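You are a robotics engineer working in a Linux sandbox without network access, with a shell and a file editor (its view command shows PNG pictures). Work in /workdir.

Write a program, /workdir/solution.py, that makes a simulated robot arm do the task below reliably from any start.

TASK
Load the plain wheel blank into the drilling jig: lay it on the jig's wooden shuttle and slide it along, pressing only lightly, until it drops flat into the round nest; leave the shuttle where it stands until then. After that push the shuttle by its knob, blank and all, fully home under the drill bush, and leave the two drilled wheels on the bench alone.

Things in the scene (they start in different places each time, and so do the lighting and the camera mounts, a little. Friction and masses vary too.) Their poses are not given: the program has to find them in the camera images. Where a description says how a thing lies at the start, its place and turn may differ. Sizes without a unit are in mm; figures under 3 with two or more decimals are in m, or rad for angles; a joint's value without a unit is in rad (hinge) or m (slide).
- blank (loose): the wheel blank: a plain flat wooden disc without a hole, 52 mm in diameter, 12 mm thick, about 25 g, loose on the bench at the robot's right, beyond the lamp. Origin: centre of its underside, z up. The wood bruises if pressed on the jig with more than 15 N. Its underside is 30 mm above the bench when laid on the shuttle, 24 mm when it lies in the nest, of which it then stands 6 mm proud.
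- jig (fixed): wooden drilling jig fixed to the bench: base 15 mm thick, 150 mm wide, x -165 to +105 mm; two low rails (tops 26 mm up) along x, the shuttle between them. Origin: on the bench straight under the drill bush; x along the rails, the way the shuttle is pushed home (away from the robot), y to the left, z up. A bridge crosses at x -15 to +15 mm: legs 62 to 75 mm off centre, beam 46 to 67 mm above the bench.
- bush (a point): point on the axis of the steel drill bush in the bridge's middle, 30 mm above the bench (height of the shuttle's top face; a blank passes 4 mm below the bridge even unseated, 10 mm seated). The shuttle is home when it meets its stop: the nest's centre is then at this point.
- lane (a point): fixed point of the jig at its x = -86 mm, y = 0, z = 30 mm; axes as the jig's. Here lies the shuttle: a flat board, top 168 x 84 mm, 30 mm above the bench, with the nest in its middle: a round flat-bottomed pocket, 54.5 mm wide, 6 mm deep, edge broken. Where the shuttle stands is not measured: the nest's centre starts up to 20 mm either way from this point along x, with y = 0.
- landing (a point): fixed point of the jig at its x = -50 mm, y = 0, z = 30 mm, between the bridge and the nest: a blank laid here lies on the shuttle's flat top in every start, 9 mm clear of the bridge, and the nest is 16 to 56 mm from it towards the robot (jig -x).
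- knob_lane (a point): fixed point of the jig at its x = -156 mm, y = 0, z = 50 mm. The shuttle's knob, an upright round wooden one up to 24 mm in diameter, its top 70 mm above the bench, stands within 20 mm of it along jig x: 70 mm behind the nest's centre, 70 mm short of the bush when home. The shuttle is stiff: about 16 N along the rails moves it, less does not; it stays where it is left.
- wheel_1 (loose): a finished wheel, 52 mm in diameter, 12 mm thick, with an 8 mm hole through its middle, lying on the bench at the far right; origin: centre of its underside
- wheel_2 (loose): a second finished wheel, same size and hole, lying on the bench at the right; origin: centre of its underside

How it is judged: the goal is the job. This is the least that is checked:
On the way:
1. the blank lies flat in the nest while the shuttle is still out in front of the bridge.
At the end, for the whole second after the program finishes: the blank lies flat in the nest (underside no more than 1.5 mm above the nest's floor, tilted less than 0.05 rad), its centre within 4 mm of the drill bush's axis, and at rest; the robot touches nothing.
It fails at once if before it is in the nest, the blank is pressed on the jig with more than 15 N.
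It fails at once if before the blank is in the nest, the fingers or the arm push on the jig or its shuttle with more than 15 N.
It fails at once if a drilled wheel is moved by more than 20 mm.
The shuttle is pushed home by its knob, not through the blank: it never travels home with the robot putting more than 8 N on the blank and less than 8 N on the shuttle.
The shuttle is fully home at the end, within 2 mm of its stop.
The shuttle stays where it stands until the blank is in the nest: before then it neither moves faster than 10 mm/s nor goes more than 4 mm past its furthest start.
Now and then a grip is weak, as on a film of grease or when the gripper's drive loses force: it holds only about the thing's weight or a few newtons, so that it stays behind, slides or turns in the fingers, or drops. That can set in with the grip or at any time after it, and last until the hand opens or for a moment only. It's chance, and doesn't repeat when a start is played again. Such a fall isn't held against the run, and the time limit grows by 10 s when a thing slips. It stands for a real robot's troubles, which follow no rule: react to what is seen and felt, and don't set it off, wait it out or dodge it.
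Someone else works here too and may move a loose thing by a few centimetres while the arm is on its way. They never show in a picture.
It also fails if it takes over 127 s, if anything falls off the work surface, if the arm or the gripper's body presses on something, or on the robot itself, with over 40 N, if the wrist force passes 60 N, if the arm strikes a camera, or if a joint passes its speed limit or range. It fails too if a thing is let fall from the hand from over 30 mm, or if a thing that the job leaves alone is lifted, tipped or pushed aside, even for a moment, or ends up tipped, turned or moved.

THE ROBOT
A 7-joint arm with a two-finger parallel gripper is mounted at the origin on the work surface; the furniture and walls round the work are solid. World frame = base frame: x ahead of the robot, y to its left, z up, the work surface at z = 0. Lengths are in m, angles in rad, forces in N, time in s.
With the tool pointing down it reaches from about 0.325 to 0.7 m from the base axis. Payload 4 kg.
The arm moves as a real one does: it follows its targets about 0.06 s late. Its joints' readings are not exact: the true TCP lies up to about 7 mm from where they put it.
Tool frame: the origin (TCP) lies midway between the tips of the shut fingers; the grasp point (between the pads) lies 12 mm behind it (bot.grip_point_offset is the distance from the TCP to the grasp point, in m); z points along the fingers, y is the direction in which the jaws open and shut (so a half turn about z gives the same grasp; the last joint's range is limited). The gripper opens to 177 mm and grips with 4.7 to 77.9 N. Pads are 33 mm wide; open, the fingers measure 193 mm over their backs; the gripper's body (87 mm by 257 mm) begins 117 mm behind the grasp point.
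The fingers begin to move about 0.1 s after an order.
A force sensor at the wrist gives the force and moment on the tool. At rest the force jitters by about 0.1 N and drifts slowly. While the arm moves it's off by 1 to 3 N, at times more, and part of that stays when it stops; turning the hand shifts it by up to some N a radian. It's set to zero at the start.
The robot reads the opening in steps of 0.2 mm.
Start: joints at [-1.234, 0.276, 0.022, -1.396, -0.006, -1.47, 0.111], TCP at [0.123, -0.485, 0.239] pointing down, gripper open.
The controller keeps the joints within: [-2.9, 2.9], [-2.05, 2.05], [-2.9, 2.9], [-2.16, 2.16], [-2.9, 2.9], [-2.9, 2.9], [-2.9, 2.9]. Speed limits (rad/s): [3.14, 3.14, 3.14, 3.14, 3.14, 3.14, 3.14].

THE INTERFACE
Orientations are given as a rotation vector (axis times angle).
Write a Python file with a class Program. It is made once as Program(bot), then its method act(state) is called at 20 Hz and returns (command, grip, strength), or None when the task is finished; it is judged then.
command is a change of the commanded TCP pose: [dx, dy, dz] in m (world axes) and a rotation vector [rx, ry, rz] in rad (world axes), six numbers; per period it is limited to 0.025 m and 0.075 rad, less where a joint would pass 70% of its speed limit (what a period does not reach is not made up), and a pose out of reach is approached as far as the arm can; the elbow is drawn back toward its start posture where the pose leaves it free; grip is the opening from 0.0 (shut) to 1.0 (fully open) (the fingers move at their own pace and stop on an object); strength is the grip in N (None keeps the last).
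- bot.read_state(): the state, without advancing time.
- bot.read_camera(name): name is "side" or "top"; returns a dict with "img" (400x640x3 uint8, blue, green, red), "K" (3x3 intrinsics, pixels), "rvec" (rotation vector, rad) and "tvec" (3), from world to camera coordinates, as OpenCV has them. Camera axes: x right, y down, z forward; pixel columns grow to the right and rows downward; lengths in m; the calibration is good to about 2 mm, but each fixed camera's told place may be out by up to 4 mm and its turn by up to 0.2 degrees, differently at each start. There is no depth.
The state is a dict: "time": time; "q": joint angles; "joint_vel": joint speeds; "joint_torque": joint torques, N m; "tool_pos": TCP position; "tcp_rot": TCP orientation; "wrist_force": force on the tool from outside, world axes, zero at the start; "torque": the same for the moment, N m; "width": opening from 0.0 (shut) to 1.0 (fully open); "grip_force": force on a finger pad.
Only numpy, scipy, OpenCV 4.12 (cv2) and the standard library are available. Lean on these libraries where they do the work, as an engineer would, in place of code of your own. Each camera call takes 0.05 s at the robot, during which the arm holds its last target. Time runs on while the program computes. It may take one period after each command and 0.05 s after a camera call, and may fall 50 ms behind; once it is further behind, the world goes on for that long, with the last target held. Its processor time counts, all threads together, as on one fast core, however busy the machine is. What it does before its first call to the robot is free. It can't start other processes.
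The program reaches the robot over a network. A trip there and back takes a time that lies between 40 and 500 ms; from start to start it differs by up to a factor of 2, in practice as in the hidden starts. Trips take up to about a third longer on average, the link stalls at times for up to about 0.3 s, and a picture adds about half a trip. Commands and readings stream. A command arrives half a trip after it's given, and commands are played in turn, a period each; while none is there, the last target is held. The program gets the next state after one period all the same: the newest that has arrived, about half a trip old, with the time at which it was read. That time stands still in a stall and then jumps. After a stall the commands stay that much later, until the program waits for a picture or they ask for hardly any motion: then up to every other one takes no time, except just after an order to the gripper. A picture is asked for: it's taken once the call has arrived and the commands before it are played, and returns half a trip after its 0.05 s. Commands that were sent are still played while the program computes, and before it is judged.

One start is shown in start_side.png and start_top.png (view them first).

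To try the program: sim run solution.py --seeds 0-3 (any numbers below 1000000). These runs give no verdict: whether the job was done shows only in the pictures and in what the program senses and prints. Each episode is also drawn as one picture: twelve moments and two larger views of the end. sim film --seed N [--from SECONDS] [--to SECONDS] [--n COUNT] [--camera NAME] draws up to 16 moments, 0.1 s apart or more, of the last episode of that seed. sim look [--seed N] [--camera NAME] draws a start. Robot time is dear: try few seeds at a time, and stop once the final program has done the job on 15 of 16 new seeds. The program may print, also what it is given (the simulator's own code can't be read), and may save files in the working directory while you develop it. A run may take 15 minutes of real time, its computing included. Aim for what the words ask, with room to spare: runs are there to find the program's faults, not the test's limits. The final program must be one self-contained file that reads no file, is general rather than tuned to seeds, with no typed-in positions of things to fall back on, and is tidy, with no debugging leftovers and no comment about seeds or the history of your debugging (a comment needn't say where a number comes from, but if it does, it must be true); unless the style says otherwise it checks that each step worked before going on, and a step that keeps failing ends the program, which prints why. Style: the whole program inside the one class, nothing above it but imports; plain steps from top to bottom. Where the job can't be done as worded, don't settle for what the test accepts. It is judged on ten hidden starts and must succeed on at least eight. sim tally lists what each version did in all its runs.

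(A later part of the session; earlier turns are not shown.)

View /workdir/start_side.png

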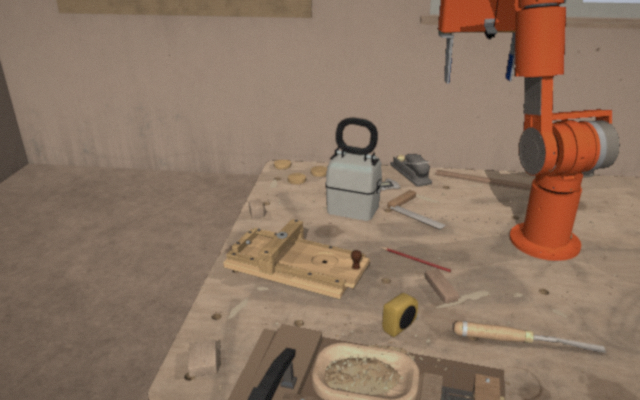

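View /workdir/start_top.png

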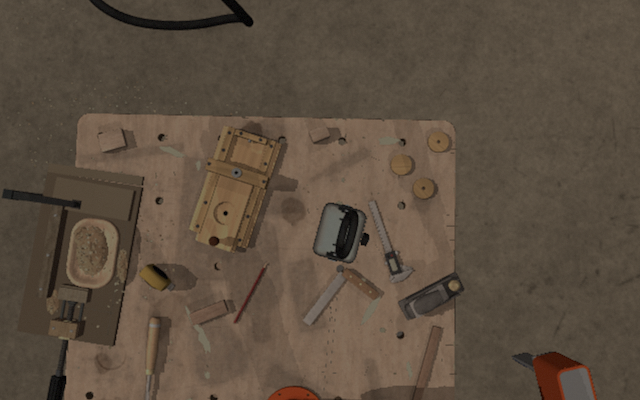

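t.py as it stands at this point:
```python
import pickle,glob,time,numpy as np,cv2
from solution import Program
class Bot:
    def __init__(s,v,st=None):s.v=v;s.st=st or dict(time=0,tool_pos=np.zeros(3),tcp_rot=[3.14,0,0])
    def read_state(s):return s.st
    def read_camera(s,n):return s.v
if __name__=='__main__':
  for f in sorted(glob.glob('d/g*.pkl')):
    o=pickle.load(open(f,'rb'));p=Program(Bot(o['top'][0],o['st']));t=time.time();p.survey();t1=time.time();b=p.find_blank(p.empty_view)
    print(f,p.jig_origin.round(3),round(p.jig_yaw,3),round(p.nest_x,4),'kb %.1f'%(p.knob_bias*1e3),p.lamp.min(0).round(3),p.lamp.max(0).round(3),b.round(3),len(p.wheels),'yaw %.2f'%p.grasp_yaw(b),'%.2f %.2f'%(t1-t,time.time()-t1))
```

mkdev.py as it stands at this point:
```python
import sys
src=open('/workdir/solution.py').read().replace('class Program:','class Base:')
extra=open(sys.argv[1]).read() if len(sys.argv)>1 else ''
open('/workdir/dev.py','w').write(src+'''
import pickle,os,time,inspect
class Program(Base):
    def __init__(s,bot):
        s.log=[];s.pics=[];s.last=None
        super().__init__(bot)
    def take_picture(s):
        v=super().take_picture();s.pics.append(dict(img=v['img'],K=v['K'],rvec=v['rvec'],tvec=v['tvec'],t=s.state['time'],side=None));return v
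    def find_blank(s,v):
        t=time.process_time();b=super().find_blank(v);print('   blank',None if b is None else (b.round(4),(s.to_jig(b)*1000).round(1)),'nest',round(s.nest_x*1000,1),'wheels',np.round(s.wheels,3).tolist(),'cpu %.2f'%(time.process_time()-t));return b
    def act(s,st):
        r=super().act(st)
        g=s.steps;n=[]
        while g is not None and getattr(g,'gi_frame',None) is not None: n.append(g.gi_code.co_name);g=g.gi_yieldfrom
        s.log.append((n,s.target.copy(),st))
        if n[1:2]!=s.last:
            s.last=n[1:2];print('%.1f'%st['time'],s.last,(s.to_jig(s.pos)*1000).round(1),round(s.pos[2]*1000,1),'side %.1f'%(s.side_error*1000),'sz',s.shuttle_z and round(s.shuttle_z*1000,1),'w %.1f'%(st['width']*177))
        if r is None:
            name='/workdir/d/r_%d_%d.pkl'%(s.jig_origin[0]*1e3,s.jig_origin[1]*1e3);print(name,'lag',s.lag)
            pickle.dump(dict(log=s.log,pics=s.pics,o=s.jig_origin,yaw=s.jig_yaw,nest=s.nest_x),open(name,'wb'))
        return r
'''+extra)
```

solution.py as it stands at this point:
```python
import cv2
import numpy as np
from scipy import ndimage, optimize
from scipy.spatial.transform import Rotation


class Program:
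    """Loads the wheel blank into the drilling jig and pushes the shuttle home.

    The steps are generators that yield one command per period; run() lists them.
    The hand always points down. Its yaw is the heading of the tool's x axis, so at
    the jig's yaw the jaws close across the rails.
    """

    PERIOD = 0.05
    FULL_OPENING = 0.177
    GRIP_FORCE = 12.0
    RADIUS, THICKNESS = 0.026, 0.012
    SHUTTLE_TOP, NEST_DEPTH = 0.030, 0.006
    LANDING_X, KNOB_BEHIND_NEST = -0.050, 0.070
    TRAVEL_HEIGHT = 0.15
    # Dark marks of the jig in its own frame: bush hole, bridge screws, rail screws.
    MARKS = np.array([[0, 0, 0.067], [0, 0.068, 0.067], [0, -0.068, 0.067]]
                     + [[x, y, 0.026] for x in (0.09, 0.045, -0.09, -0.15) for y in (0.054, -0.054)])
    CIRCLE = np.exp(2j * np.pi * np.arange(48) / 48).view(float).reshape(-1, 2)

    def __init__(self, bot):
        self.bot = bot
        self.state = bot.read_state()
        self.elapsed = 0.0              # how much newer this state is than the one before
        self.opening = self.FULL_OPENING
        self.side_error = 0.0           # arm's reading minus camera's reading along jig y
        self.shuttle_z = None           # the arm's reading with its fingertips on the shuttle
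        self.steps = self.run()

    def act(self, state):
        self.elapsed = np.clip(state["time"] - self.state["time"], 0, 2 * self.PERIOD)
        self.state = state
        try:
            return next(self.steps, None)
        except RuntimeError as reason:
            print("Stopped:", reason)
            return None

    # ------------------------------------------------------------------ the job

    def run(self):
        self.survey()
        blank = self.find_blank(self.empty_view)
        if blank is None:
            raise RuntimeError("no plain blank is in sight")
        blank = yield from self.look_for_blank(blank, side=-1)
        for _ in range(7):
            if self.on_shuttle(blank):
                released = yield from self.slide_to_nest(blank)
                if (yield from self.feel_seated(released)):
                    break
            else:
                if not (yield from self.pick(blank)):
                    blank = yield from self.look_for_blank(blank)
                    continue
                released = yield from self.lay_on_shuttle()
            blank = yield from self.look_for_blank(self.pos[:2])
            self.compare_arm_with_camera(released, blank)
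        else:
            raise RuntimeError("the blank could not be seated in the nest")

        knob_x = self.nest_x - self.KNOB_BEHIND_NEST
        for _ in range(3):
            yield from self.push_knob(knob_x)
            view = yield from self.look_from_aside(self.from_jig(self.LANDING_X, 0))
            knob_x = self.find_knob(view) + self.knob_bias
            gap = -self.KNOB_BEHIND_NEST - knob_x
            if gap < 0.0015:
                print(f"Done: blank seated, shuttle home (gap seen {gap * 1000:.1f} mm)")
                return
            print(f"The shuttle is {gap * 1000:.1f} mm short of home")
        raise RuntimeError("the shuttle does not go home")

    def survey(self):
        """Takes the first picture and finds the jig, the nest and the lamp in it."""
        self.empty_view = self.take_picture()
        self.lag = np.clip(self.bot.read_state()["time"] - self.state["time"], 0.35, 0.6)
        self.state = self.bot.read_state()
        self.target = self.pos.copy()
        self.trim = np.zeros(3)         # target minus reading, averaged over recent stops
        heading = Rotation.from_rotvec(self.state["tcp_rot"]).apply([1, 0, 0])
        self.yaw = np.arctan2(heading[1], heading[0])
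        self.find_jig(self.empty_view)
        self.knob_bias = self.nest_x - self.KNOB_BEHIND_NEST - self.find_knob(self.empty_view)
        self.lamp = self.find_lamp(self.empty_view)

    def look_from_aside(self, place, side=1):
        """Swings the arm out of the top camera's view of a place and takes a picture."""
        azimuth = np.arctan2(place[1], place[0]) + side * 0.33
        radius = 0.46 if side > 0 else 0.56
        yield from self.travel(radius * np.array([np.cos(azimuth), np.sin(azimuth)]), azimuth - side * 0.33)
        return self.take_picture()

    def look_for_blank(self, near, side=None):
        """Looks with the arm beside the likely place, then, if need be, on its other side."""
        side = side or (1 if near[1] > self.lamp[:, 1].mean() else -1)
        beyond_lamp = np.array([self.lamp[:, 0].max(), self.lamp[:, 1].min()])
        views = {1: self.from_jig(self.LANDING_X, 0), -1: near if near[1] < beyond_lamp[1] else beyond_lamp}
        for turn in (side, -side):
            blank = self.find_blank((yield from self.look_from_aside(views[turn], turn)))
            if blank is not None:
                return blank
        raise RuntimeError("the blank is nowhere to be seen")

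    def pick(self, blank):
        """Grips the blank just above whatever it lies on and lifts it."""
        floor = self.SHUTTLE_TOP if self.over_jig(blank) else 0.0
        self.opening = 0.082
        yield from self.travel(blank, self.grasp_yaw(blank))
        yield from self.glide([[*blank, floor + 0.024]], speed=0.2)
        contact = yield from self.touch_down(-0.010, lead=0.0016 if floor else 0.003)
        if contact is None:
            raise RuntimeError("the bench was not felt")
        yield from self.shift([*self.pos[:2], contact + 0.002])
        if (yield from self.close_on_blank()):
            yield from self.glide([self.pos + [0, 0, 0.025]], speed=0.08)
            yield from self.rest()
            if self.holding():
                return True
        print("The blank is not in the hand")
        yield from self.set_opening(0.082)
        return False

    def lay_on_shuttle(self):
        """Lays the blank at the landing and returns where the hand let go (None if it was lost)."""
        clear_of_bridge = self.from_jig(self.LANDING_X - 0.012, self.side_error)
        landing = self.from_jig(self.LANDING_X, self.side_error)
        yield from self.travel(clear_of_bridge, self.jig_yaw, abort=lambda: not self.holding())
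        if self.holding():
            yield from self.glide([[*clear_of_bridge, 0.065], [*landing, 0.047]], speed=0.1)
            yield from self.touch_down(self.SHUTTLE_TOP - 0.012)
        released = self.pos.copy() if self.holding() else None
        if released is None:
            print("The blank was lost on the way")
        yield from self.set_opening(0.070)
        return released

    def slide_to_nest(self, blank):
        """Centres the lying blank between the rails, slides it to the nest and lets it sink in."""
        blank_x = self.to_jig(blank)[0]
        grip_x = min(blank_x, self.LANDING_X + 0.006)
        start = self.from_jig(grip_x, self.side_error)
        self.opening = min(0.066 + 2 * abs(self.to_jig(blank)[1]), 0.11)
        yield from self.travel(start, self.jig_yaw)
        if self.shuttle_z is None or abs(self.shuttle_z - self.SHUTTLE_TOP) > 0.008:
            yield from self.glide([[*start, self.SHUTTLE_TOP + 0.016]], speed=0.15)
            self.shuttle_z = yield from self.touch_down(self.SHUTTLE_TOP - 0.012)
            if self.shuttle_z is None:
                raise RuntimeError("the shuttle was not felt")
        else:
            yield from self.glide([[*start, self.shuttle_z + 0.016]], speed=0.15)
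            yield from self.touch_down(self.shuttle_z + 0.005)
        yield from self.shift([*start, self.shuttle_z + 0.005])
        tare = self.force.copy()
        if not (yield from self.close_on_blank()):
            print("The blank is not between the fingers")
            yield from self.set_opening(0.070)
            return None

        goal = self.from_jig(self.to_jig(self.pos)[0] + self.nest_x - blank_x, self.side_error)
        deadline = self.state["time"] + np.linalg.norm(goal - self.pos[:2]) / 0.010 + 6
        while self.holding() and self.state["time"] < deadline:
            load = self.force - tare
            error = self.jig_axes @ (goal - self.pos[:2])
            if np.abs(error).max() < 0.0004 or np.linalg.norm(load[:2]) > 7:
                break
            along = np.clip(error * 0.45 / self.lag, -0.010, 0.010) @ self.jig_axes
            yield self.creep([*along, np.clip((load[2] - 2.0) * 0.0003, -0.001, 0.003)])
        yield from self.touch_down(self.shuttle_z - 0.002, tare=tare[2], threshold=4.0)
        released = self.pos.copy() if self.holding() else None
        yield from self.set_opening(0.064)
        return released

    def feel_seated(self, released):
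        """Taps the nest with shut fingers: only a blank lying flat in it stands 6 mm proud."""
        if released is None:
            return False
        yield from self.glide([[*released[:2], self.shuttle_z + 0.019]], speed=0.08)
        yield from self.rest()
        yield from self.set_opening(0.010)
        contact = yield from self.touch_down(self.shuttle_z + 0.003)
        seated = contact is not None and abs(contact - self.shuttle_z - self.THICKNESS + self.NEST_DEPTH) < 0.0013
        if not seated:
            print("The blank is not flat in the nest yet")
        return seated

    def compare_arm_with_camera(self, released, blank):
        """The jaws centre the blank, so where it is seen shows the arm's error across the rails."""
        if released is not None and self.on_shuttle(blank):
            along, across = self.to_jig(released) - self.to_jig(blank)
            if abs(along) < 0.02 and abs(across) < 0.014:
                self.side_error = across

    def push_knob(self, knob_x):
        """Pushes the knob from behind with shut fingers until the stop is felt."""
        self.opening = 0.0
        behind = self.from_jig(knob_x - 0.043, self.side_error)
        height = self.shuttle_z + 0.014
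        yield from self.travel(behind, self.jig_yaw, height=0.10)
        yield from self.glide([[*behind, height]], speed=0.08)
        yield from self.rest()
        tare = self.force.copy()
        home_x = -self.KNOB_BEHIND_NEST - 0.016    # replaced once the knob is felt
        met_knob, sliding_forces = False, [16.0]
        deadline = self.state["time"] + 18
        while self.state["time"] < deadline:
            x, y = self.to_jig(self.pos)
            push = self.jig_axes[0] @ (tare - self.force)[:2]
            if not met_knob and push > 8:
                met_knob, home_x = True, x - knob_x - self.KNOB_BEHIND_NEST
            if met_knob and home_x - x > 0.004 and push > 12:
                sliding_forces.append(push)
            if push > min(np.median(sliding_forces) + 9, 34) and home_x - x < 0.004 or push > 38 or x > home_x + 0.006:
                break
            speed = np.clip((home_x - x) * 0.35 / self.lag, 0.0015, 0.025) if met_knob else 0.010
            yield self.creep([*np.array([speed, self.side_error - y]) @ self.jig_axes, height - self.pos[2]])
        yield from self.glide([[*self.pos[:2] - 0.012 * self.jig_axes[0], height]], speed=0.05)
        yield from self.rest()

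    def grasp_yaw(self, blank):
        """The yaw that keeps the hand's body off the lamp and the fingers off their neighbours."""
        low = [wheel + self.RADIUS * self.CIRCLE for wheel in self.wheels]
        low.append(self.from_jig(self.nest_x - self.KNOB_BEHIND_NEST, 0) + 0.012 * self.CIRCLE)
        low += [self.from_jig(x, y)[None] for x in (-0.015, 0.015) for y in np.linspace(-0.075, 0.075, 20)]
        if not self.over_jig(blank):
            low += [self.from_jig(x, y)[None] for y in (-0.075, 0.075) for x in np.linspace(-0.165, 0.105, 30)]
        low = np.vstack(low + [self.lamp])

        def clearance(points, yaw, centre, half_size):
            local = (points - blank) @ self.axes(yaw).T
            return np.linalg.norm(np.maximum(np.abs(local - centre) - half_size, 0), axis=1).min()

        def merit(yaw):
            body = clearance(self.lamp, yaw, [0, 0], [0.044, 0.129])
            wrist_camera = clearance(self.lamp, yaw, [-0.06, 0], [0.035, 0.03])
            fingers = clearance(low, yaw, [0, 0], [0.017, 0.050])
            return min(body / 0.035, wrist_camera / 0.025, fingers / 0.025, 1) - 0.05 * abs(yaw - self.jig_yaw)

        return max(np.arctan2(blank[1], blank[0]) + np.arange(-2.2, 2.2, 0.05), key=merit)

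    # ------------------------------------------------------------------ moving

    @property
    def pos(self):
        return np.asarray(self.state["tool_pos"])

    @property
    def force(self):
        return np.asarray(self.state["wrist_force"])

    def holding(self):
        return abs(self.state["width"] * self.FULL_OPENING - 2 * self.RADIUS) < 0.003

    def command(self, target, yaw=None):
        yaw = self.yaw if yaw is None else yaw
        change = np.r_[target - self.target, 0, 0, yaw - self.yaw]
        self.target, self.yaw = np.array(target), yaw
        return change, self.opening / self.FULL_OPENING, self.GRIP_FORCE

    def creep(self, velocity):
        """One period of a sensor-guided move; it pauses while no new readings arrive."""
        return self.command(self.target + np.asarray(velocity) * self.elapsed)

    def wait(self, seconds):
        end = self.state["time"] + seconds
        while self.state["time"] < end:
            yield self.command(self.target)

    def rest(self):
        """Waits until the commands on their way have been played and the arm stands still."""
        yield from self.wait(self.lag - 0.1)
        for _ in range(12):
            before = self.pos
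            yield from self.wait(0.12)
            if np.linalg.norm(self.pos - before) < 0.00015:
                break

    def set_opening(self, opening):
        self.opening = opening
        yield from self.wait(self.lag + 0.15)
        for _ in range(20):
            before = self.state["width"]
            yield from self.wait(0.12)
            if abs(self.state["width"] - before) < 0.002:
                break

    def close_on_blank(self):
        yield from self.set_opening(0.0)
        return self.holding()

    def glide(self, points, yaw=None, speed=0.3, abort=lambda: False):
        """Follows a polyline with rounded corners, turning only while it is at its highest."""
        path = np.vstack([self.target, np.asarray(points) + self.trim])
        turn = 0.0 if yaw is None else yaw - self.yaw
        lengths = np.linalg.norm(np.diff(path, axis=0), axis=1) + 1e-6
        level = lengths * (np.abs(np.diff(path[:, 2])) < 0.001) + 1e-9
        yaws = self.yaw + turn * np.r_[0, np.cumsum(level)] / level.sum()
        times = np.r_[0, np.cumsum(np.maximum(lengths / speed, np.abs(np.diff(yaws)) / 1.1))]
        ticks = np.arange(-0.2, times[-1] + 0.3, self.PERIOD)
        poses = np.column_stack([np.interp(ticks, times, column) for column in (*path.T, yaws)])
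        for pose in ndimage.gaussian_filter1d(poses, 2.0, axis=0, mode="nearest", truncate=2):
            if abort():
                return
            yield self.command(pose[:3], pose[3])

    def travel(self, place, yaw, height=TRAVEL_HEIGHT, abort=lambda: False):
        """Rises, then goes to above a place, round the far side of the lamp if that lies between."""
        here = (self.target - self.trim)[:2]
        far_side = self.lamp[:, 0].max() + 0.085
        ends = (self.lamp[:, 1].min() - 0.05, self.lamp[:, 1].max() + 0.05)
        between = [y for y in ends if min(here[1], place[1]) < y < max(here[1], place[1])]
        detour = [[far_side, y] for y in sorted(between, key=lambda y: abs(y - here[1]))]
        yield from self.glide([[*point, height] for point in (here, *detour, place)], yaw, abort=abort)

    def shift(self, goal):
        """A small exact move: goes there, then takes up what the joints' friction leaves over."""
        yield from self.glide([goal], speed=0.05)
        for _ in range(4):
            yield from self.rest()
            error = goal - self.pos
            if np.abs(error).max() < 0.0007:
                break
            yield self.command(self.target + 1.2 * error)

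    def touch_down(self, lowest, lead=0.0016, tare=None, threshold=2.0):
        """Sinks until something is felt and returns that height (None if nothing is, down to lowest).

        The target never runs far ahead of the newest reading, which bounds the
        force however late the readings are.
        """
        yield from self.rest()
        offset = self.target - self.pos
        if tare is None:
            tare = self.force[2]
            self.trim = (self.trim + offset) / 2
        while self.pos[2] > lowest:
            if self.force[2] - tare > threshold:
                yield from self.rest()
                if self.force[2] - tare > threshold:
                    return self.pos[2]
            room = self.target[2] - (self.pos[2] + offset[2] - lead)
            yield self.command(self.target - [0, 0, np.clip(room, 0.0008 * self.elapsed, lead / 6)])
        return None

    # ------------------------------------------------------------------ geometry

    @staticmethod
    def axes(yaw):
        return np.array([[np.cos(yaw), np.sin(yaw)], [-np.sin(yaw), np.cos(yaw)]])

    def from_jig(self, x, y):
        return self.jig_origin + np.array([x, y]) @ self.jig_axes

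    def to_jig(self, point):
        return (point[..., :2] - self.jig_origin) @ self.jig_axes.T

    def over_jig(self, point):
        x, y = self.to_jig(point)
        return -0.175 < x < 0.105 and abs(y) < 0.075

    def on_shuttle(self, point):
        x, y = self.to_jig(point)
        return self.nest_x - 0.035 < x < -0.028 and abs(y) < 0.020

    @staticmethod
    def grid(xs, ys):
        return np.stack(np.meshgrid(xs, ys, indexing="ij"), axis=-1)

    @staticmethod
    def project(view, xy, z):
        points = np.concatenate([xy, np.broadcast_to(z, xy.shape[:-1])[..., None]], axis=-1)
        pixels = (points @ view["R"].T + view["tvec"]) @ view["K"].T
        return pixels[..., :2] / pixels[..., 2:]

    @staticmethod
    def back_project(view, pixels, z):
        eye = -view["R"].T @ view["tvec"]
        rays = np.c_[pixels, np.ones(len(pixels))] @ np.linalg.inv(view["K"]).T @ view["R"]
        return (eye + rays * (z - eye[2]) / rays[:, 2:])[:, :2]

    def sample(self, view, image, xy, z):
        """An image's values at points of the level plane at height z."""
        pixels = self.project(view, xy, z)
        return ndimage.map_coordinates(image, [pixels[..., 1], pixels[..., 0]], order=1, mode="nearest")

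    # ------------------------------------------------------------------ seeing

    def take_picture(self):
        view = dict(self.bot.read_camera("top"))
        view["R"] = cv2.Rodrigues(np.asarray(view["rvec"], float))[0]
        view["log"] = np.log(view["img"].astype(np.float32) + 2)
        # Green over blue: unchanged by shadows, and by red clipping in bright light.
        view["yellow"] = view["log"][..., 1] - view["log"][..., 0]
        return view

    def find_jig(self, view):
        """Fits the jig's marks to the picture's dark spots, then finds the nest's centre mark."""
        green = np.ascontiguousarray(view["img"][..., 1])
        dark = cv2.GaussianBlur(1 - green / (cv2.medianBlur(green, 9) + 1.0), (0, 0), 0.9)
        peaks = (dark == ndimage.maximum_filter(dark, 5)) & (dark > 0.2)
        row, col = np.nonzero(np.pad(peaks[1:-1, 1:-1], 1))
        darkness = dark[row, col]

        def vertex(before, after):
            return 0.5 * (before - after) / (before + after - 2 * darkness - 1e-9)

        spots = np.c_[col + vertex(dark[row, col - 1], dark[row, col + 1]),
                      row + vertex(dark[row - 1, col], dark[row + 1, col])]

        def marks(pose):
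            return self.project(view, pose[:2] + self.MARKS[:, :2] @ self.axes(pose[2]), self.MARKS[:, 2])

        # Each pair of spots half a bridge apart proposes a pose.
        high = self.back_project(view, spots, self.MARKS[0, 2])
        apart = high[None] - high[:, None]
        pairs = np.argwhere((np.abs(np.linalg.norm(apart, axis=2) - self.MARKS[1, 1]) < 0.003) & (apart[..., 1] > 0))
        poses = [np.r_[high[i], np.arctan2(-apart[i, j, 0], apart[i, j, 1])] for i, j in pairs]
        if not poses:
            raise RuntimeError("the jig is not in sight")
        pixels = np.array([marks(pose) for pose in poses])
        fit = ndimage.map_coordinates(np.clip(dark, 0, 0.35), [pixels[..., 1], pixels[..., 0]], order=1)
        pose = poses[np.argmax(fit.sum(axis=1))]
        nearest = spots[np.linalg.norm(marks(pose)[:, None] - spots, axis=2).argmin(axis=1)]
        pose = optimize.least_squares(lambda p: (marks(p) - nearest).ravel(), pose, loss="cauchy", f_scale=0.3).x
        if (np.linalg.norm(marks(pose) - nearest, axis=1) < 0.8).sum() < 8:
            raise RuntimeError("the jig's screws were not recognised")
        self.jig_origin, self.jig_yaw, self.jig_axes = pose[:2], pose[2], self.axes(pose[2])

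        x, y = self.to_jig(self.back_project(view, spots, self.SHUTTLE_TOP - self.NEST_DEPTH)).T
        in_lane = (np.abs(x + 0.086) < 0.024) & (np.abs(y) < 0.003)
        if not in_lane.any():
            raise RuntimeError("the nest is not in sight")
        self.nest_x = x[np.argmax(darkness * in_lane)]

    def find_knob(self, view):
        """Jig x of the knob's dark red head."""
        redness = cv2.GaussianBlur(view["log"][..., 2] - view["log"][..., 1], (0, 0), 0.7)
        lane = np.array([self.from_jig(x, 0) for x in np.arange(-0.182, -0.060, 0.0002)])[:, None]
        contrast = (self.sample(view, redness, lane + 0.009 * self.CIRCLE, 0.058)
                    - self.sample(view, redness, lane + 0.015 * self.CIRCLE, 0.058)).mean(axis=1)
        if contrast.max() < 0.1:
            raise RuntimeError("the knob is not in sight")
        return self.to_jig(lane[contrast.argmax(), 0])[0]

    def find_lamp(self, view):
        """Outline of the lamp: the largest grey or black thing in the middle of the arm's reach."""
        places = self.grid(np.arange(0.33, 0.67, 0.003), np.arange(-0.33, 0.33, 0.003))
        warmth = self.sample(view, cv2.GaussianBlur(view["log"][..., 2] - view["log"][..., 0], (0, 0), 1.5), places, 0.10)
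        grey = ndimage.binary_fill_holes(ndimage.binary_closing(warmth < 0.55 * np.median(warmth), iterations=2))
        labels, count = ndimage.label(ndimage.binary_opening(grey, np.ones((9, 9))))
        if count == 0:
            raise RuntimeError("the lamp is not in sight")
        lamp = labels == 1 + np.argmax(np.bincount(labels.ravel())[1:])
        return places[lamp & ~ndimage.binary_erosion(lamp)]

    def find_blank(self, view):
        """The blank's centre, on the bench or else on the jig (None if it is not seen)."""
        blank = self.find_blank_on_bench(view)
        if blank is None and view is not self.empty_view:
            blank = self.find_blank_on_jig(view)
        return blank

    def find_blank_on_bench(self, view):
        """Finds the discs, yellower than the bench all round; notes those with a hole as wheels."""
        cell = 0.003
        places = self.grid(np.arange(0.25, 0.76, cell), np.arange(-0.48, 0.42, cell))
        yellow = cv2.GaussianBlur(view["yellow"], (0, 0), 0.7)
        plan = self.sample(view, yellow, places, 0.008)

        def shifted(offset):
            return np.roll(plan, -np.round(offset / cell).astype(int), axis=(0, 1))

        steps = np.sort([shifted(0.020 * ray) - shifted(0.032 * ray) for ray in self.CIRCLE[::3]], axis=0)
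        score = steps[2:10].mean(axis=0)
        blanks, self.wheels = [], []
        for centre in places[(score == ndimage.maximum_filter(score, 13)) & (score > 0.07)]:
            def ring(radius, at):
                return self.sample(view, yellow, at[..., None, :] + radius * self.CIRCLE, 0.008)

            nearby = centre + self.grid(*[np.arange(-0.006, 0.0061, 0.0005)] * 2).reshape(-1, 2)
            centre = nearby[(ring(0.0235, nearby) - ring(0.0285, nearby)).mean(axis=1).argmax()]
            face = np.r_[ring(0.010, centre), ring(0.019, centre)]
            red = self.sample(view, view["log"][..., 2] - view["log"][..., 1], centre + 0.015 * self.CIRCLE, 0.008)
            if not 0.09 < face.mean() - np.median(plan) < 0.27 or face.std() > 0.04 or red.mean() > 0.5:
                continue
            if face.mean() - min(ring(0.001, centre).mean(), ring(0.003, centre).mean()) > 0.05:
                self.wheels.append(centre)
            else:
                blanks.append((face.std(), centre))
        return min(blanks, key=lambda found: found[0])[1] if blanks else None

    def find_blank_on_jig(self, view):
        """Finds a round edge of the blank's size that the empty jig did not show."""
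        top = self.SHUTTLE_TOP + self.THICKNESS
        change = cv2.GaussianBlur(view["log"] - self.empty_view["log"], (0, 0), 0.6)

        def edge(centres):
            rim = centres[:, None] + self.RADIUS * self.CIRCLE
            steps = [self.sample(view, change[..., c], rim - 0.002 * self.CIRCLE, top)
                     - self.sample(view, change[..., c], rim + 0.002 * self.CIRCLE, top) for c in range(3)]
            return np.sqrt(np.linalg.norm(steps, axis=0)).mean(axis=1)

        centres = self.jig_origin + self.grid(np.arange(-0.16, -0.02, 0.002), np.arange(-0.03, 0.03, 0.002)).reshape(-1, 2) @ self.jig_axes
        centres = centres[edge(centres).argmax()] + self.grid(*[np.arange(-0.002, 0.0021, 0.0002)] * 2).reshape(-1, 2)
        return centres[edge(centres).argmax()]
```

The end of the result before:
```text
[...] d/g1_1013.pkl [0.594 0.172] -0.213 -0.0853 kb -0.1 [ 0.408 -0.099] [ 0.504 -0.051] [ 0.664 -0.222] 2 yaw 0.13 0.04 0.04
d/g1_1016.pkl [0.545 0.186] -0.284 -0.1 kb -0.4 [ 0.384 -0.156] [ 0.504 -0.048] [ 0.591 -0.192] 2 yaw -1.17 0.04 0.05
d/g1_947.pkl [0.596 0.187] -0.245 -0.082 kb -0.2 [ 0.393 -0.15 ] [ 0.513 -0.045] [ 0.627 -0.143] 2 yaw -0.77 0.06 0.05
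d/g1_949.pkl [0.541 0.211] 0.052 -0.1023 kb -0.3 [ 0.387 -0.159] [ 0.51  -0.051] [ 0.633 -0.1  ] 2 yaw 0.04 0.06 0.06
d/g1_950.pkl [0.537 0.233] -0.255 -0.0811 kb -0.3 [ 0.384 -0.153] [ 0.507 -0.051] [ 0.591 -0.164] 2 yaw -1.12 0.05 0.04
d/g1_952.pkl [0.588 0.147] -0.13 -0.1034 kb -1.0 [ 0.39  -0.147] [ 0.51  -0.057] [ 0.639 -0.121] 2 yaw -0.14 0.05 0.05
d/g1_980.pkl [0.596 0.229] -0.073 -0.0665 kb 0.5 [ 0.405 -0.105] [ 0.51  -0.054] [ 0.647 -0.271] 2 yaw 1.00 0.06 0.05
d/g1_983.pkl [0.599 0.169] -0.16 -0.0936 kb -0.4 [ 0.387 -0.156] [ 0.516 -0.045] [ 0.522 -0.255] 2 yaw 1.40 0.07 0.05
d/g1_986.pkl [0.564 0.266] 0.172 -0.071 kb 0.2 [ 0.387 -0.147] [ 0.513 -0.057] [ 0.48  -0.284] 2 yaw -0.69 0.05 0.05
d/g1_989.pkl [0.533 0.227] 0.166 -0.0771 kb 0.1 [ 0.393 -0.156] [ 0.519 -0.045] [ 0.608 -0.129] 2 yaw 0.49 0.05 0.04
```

```bash
cd /workdir; cat > t2.py <<'E'
from t import *
ims=[]
for f in sorted(glob.glob('d/g*.pkl')):
    o=pickle.load(open(f,'rb'));p=Program(Bot(o['top'][0],o['st']));p.survey();v=p.empty_view
    pl=p.grid(np.arange(0.33, 0.67, 0.003), np.arange(-0.33, 0.33, 0.003))
    im=v['img'].astype('f')
    w=p.sample(v,cv2.GaussianBlur(im[...,2]-im[...,0],(0,0),1.0),pl,.1)
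    w2=p.sample(v,cv2.GaussianBlur(v['log'][...,2]-v['log'][...,0],(0,0),1.0),pl,.1)
    ims.append(np.hstack([np.clip(a/np.median(a)*200,0,255) for a in(w,w2)]+[255*(w<.4*np.median(w))]).astype('u1'))
cv2.imwrite('d/all.png',np.vstack([np.hstack(ims[i:i+2]) for i in range(0,12,2)]))
E
python3 t2.py
```

View /workdir/d/all.png

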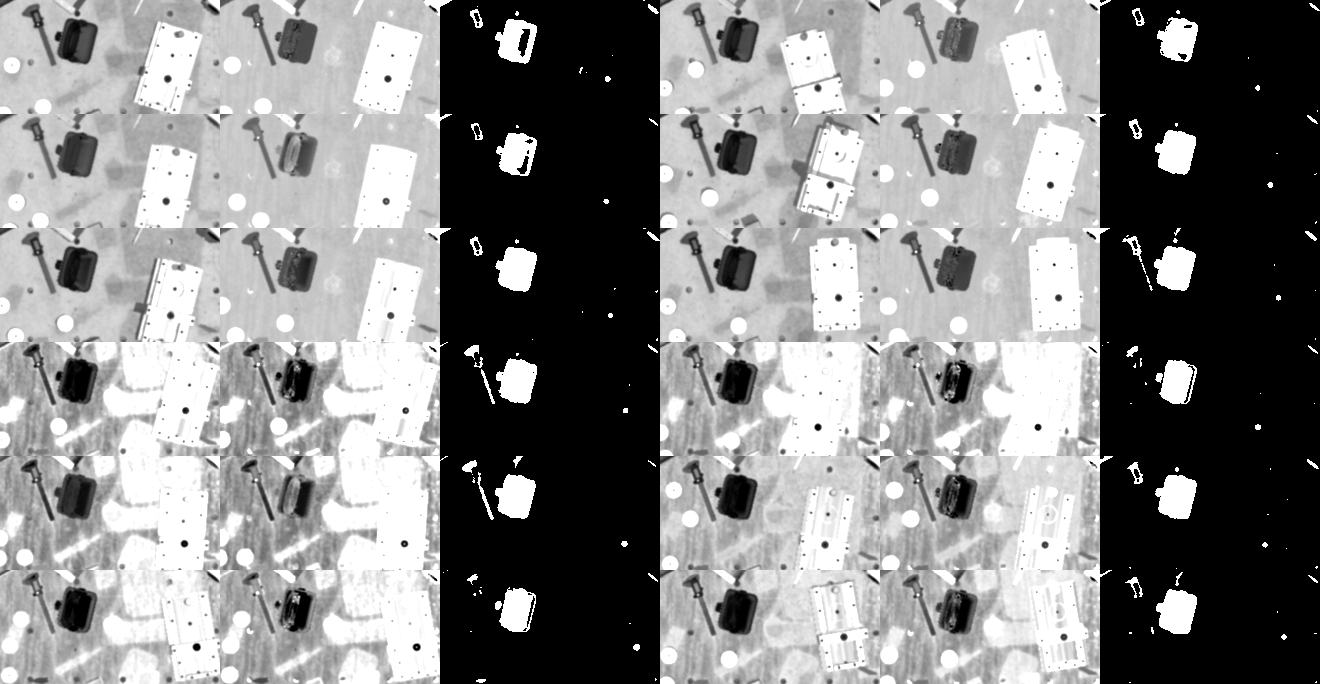

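```bash
cd /workdir; python3 - <<'E'
s=open('solution.py').read()
s=s.replace('''        warmth = self.sample(view, cv2.GaussianBlur(view["log"][..., 2] - view["log"][..., 0], (0, 0), 1.5), places, 0.10)
''','''        red_over_blue = view["img"][..., 2].astype(np.float32) - view["img"][..., 0]
        warmth = self.sample(view, cv2.GaussianBlur(red_over_blue, (0, 0), 1.0), places, 0.10)
''').replace("warmth < 0.55 *","warmth < 0.47 *")
open('solution.py','w').write(s)
E
python3 t.py; python3 mkdev.py; sim run dev.py --seeds 0,4 || sim run dev.py --seeds 0
```

```text
d/g0_866.pkl [0.569 0.177] -0.292 -0.0737 kb -0.5 [ 0.39  -0.156] [ 0.516 -0.045] [ 0.664 -0.215] 2 yaw -0.31 0.06 0.05
d/g0_867.pkl [0.597 0.147] 0.268 -0.0933 kb 0.3 [ 0.384 -0.153] [ 0.51  -0.039] [ 0.543 -0.236] 2 yaw 1.54 0.05 0.07
d/g1_1013.pkl [0.594 0.172] -0.213 -0.0853 kb -0.1 [ 0.387 -0.156] [ 0.513 -0.045] [ 0.664 -0.222] 2 yaw 0.13 0.05 0.06
d/g1_1016.pkl [0.545 0.186] -0.284 -0.1 kb -0.4 [ 0.381 -0.159] [ 0.507 -0.045] [ 0.591 -0.192] 2 yaw -1.22 0.05 0.05
d/g1_947.pkl [0.596 0.187] -0.245 -0.082 kb -0.2 [ 0.39  -0.159] [ 0.516 -0.045] [ 0.627 -0.143] 2 yaw -0.82 0.06 0.05
d/g1_949.pkl [0.541 0.211] 0.052 -0.1023 kb -0.3 [ 0.387 -0.162] [ 0.513 -0.048] [ 0.633 -0.1  ] 2 yaw -0.01 0.06 0.06
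d/g1_950.pkl [0.537 0.233] -0.255 -0.0811 kb -0.3 [ 0.381 -0.159] [ 0.51  -0.042] [ 0.591 -0.164] 2 yaw -1.07 0.05 0.04
d/g1_952.pkl [0.588 0.147] -0.13 -0.1034 kb -1.0 [ 0.384 -0.159] [ 0.513 -0.045] [ 0.639 -0.121] 2 yaw -0.14 0.05 0.04
d/g1_980.pkl [0.596 0.229] -0.073 -0.0665 kb 0.5 [ 0.387 -0.159] [ 0.513 -0.048] [ 0.647 -0.271] 2 yaw 1.00 0.04 0.04
d/g1_983.pkl [0.599 0.169] -0.16 -0.0936 kb -0.4 [ 0.387 -0.159] [ 0.516 -0.045] [ 0.522 -0.255] 2 yaw 1.45 0.05 0.04
d/g1_986.pkl [0.564 0.266] 0.172 -0.071 kb 0.2 [ 0.384 -0.153] [ 0.513 -0.045] [ 0.48  -0.284] 2 yaw -0.74 0.05 0.05
d/g1_989.pkl [0.533 0.227] 0.166 -0.0771 kb 0.1 [ 0.39  -0.159] [ 0.519 -0.042] [ 0.608 -0.129] 2 yaw 0.44 0.05 0.04
seed 0: stopped at 95.89 s: the force at the wrist passed 60 N (95.89 s, 0.2 s of it while the program computed)
  peaks (forces smoothed over 0.04 s; joint_speed as a share of its limit): {'wrist_N': 60.05, 'joint_speed': 0.28}
  printed:
       blank (array([ 0.664, -0.215]), array([ 204.4, -348.2])) nest -73.7 wheels [[0.53, -0.314], [0.688, -0.341]] cpu 0.04
    0.0 ['look_for_blank'] [-233.9 -760.2] 236.9 side 0.0 sz None w 177.0
       blank (array([ 0.664, -0.215]), array([ 204.4, -348.2])) nest -73.7 wheels [[0.688, -0.341]] cpu 0.10
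    2.4 ['pick'] [  11.6 -543.5] 151.8 side 0.0 sz None w 177.0
    17.5 ['lay_on_shuttle'] [ 201.5 -351.6] 26.2 side 0.0 sz None w 51.4
    29.7 ['look_for_blank'] [-50.9  -4.6] 29.5 side 0.0 sz None w 69.9
       blank (array([0.5238, 0.1807]), array([-43.9,  -9.8])) nest -73.7 wheels [[0.53, -0.314], [0.688, -0.341]] cpu 0.10
    31.2 ['slide_to_nest'] [-188.    34.7] 149.4 side 8.6 sz None w 69.9
    54.4 ['feel_seated'] [-74.1   8.7] 31.7 side 8.6 sz 28.2 w 64.1
    62.4 ['push_knob'] [-73.6   8.5] 35.2 side 8.6 sz 28.2 w 9.9
    77.1 ['look_from_aside'] [-113.1    8.9] 42.6 side 8.6 sz 28.2 w 0.6
    The shuttle is 97.9 mm short of home
    78.6 ['push_knob'] [-217.4   41. ] 151.8 side 8.6 sz 28.2 w 0.6
seed 4: stopped at 127.01 s: out of time (127.01 s, 0.45 s of it while the program computed)
  peaks (forces smoothed over 0.04 s; joint_speed as a share of its limit): {'wrist_N': 32.21, 'joint_speed': 0.51}
  printed:
       blank (array([ 0.5905, -0.164 ]), array([ 151.8, -370.4])) nest -81.1 wheels [[0.554, -0.336], [0.634, -0.347]] cpu 0.05
    0.0 ['look_for_blank'] [-217.7 -796.5] 236.9 side 0.0 sz None w 177.0
       blank (array([ 0.5905, -0.164 ]), array([ 151.8, -370.4])) nest -81.1 wheels [[0.634, -0.347]] cpu 0.08
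    2.5 ['pick'] [  32.3 -578. ] 152.0 side 0.0 sz None w 177.0
    18.5 ['lay_on_shuttle'] [ 148.4 -373.9] 26.6 side 0.0 sz None w 51.4
    30.4 ['look_for_blank'] [-51.   -4.8] 29.6 side 0.0 sz None w 69.9
       blank (array([0.3828, 0.2539]), array([-154.5,  -18.3])) nest -81.1 wheels [[0.554, -0.336], [0.634, -0.347]] cpu 0.10
    32.0 ['pick'] [-208.6   33.5] 148.7 side 0.0 sz None w 69.9
    The blank is not in the hand
    49.8 ['look_for_blank'] [-155.1  -18.8] 31.0 side 0.0 sz None w 82.1
       blank (array([0.3838, 0.2535]), array([-153.5,  -18.5])) nest -81.1 wheels [[0.554, -0.336], [0.634, -0.347]] cpu 0.10
    51.3 ['pick'] [-213.4   26.1] 151.4 side 0.0 sz None w 82.1
    The blank is not in the hand
    72.3 ['look_for_blank'] [-154.6  -14.5] 32.3 side 0.0 sz None w 82.1
       blank (array([0.3844, 0.2543]), array([-153.1,  -17.6])) nest -81.1 wheels [[0.554, -0.336], [0.634, -0.347]] cpu 0.10
    73.9 ['pick'] [-210.2   24.8] 151.7 side 0.0 sz None w 82.1
    The blank is not in the hand
    98.6 ['look_for_blank'] [-153.3  -14.2] 32.1 side 0.0 sz None w 82.1
       blank (array([0.3836, 0.2543]), array([-153.9,  -17.8])) nest -81.1 wheels [[0.554, -0.336], [0.634, -0.347]] cpu 0.13
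    100.2 ['pick'] [-217.3   29.7] 151.2 side 0.0 sz None w 82.1
    The blank is not in the hand
    124.4 ['look_for_blank'] [-154.3  -13.5] 32.2 side 0.0 sz None w 82.1
       blank (array([0.4811, 0.2363]), array([-55. , -10.6])) nest -81.1 wheels [[0.554, -0.336], [0.634, -0.347]] cpu 0.10
    126.0 ['slide_to_nest'] [-216.2   29.1] 151.7 side 0.0 sz None w 82.1
seed 0 drawn, picture: /workdir/pics/film_15_0.png
seed 4 drawn, picture: /workdir/pics/film_15_4.png
2 run
```

View /workdir/pics/film_15_0.png

View /workdir/pics/film_15_4.png

```bash
cd /workdir; sim film --seed 0 --from 62 --to 79 --n 12 --camera top;sim film --seed 0 --from 40 --to 79 --n 16 --camera side
```

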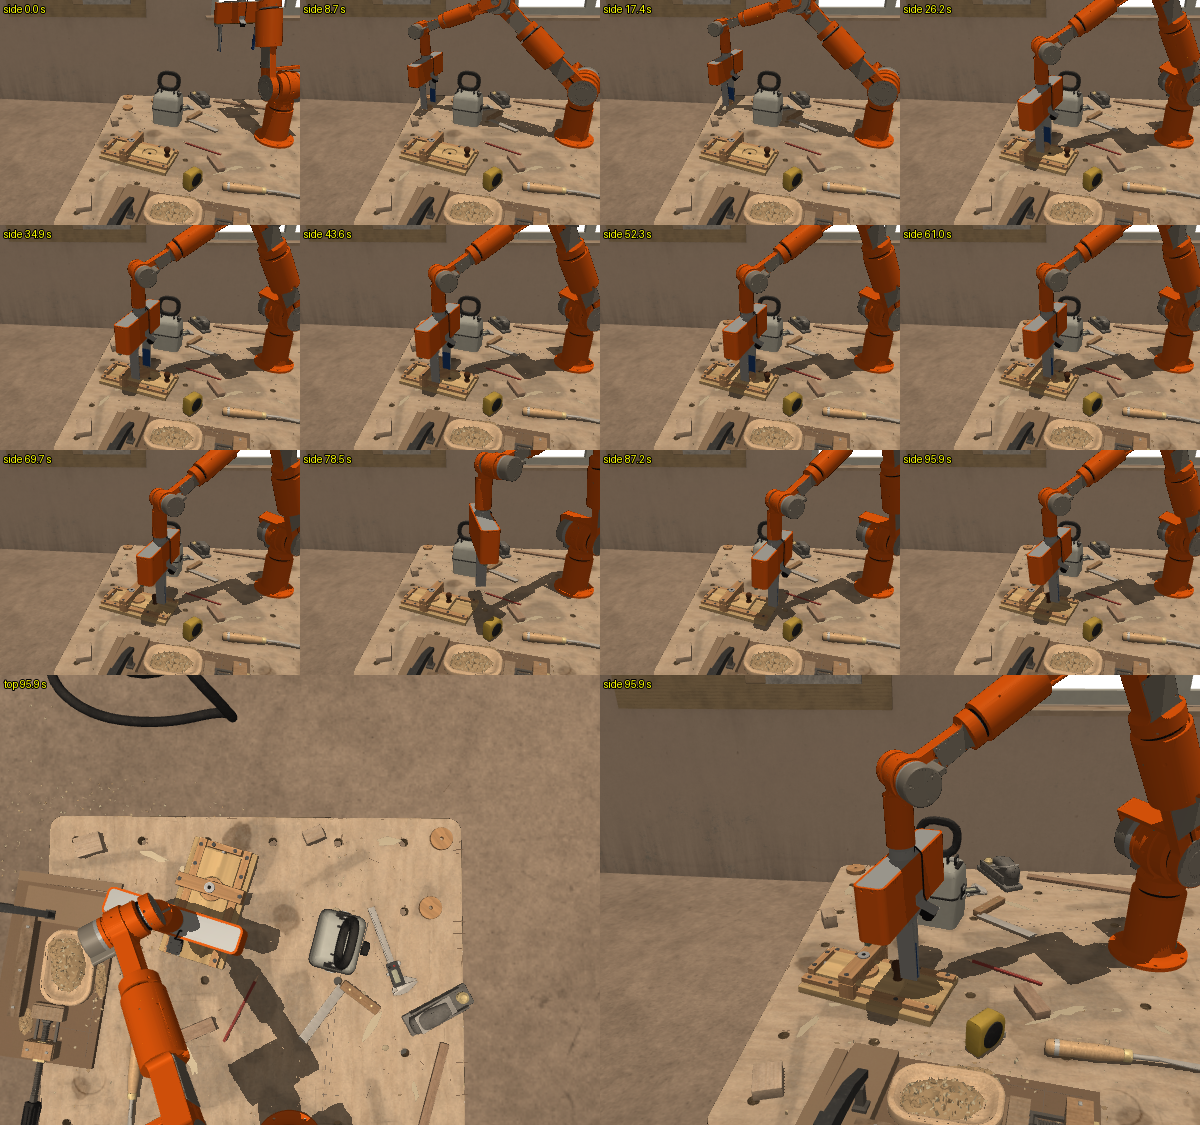

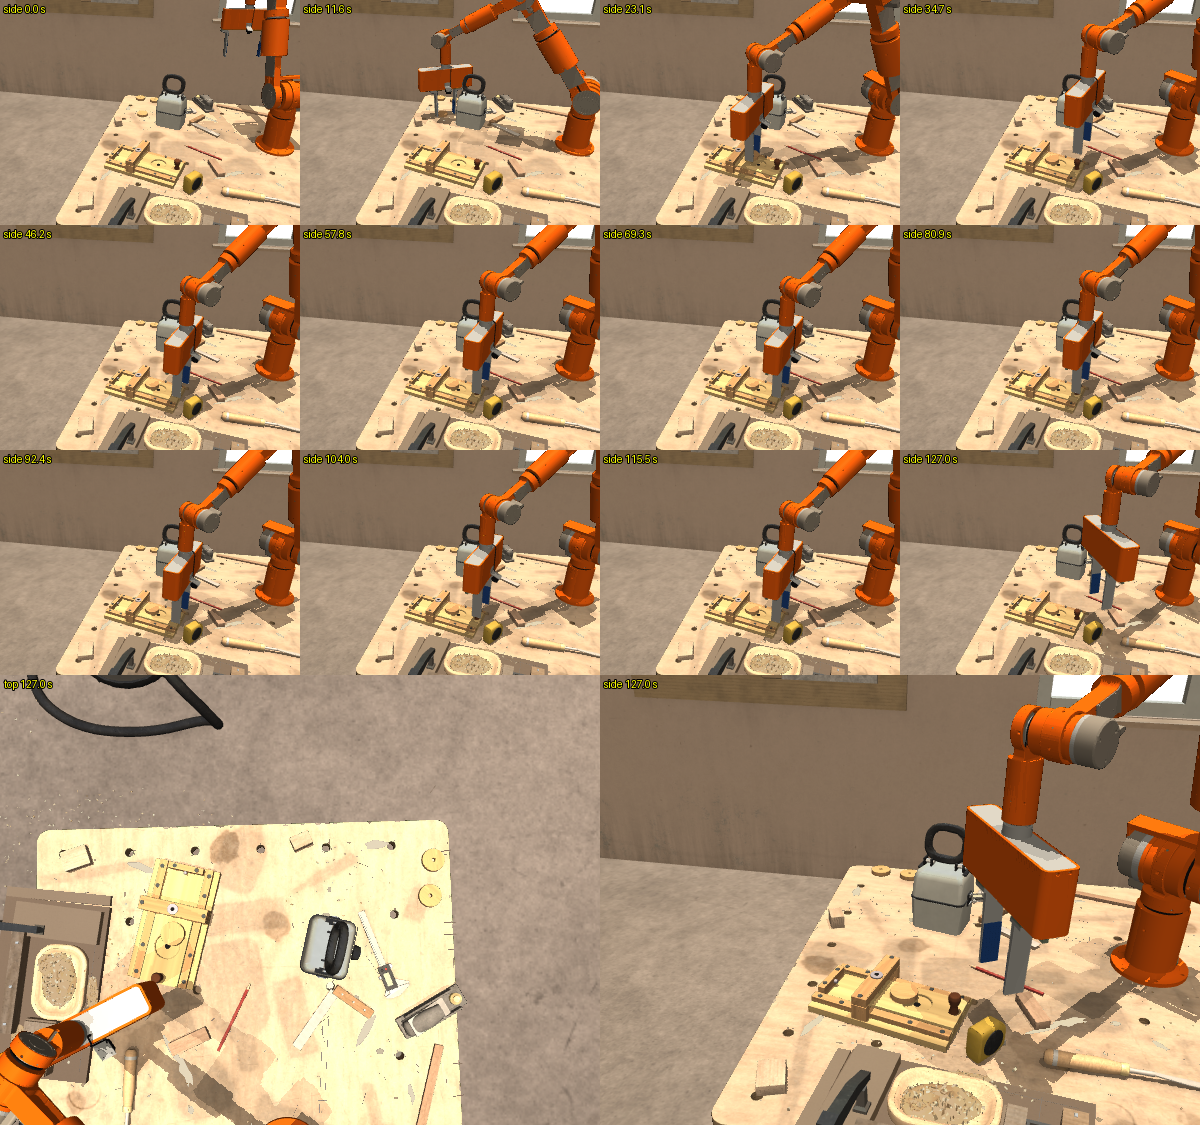

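```text
picture: /workdir/pics/part_0_0.png
picture: /workdir/pics/part_1_0.png
```

```bash
cd /workdir; python3 - <<'E'
s=open('solution.py').read()
a=s.index('    def look_from_aside');b=s.index('    def pick(')
s=s[:a]+'''    def look_from_aside(self, place, side=1):
        """Swings the arm to the left (+1) or right (-1), out of the view of a place, and takes a picture."""
        azimuth = np.arctan2(place[1], place[0])
        swing, radius = (0.50, 0.47) if side > 0 else (-0.33, 0.56)
        aside = radius * self.axes(azimuth + swing)[0]
        yield from self.travel(aside, azimuth, height=0.20 if side > 0 else self.TRAVEL_HEIGHT)
        return self.take_picture()

    def look_for_blank(self, near, side=None):
        """Looks with the arm beside the likely place, then, if need be, on its other side."""
        side = side or (1 if near[1] > self.lamp[:, 1].mean() else -1)
        beyond_lamp = np.array([self.lamp[:, 0].max(), self.lamp[:, 1].min()])
        views = {1: self.from_jig(self.nest_x - 0.04, 0), -1: near if near[1] < beyond_lamp[1] else beyond_lamp}
        for turn in (side, -side):
            blank = self.find_blank((yield from self.look_from_aside(views[turn], turn)))
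            if blank is not None:
                return blank
        raise RuntimeError("the blank is nowhere to be seen")

'''+s[b:]
s=s.replace("view = yield from self.look_from_aside(self.from_jig(self.LANDING_X, 0))","view = yield from self.look_from_aside(self.from_jig(self.nest_x - 0.04, 0))")
open('solution.py','w').write(s)
s=open('mkdev.py').read()
s=s.replace("        if r is None:\n","        if r is None or len(s.log)%200==0:\n").replace(";print(name,'lag',s.lag)",";r is None and print(name,'lag',s.lag)")
open('mkdev.py','w').write(s)
E
cat > pl.py <<'E'
import pickle,sys,numpy as np,cv2
d=pickle.load(open(sys.argv[1],'rb'));t0,t1=map(float,sys.argv[2:4]);k=int(sys.argv[4]) if len(sys.argv)>4 else 4
y=d['yaw'];A=np.array([[np.cos(y),np.sin(y),0],[-np.sin(y),np.cos(y),0],[0,0,1]]);o=np.r_[d['o'],0]
np.set_printoptions(suppress=True,precision=1,floatmode='fixed')
for i,(n,c,s) in enumerate(d['log']):
    if t0<s['time']<t1 and i%k==0:print('%.2f'%s['time'],'/'.join(x[:7] for x in n[1:]),A@(c-o)*1e3,A@(s['tool_pos']-o)*1e3,A@s['wrist_force'],'%.1f %.1f'%(s['width']*177,s['grip_force']))
E
python3 mkdev.py; sim run dev.py --seeds 4
```

```text
seed 4: stopped at 137.01 s: out of time (137.01 s, 0.44 s of it while the program computed)
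  peaks (forces smoothed over 0.04 s; joint_speed as a share of its limit): {'wrist_N': 14.89, 'joint_speed': 0.51}
  printed:
       blank (array([ 0.5905, -0.164 ]), array([ 151.8, -370.4])) nest -81.1 wheels [[0.554, -0.336], [0.634, -0.347]] cpu 0.06
    0.0 ['look_for_blank'] [-217.7 -796.5] 236.9 side 0.0 sz None w 177.0
       blank (array([ 0.591, -0.164]), array([ 152.2, -370.3])) nest -81.1 wheels [[0.634, -0.347]] cpu 0.14
    2.5 ['pick'] [  29.1 -580.7] 151.9 side 0.0 sz None w 177.0
    18.6 ['lay_on_shuttle'] [ 148.9 -373.8] 26.5 side 0.0 sz None w 51.4
    30.5 ['look_for_blank'] [-51.6  -5. ] 29.6 side 0.0 sz None w 69.9
       blank (array([0.4863, 0.2356]), array([-49.8,  -9.9])) nest -81.1 wheels [[0.554, -0.336], [0.634, -0.347]] cpu 0.16
    32.6 ['slide_to_nest'] [-310.6   83.3] 199.7 side 8.8 sz None w 69.9
    53.6 ['feel_seated'] [-81.8   8.6] 30.1 side 8.8 sz 27.1 w 64.1
    The blank is not flat in the nest yet
    60.6 ['look_for_blank'] [-81.4   8.6] 35.3 side 8.8 sz 27.1 w 9.9
       blank (array([0.458 , 0.2486]), array([-80.5,  -4.5])) nest -81.1 wheels [[0.554, -0.336], [0.634, -0.347]] cpu 0.18
    62.6 ['slide_to_nest'] [-306.9   82.2] 199.6 side 13.6 sz 27.1 w 9.9
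    The blank is not between the fingers
    77.7 ['look_for_blank'] [-79.9  18.8] 35.2 side 13.6 sz 27.1 w 69.9
       blank (array([0.4585, 0.2481]), array([-79.9,  -4.9])) nest -81.1 wheels [[0.554, -0.336], [0.634, -0.347]] cpu 0.21
    79.6 ['slide_to_nest'] [-310.6   84.9] 201.0 side 13.6 sz 27.1 w 69.9
    The blank is not between the fingers
    95.0 ['look_for_blank'] [-82.   17.2] 31.8 side 13.6 sz 27.1 w 69.9
       blank (array([0.4582, 0.2488]), array([-80.3,  -4.3])) nest -81.1 wheels [[0.554, -0.336], [0.634, -0.347]] cpu 0.10
    97.0 ['slide_to_nest'] [-301.1   82. ] 202.1 side 13.6 sz 27.1 w 69.9
    113.2 ['feel_seated'] [-79.1  14.1] 30.9 side 13.6 sz 27.1 w 64.1
    The blank is not flat in the nest yet
    120.3 ['look_for_blank'] [-79.6   7.9] 35.2 side 13.6 sz 27.1 w 9.9
       blank (array([0.458 , 0.2486]), array([-80.5,  -4.5])) nest -81.1 wheels [[0.554, -0.336], [0.634, -0.347]] cpu 0.19
    122.3 ['slide_to_nest'] [-309.2   83.7] 199.2 side 12.5 sz 27.1 w 9.9
seed 4 drawn, picture: /workdir/pics/film_16_4.png
1 run
```

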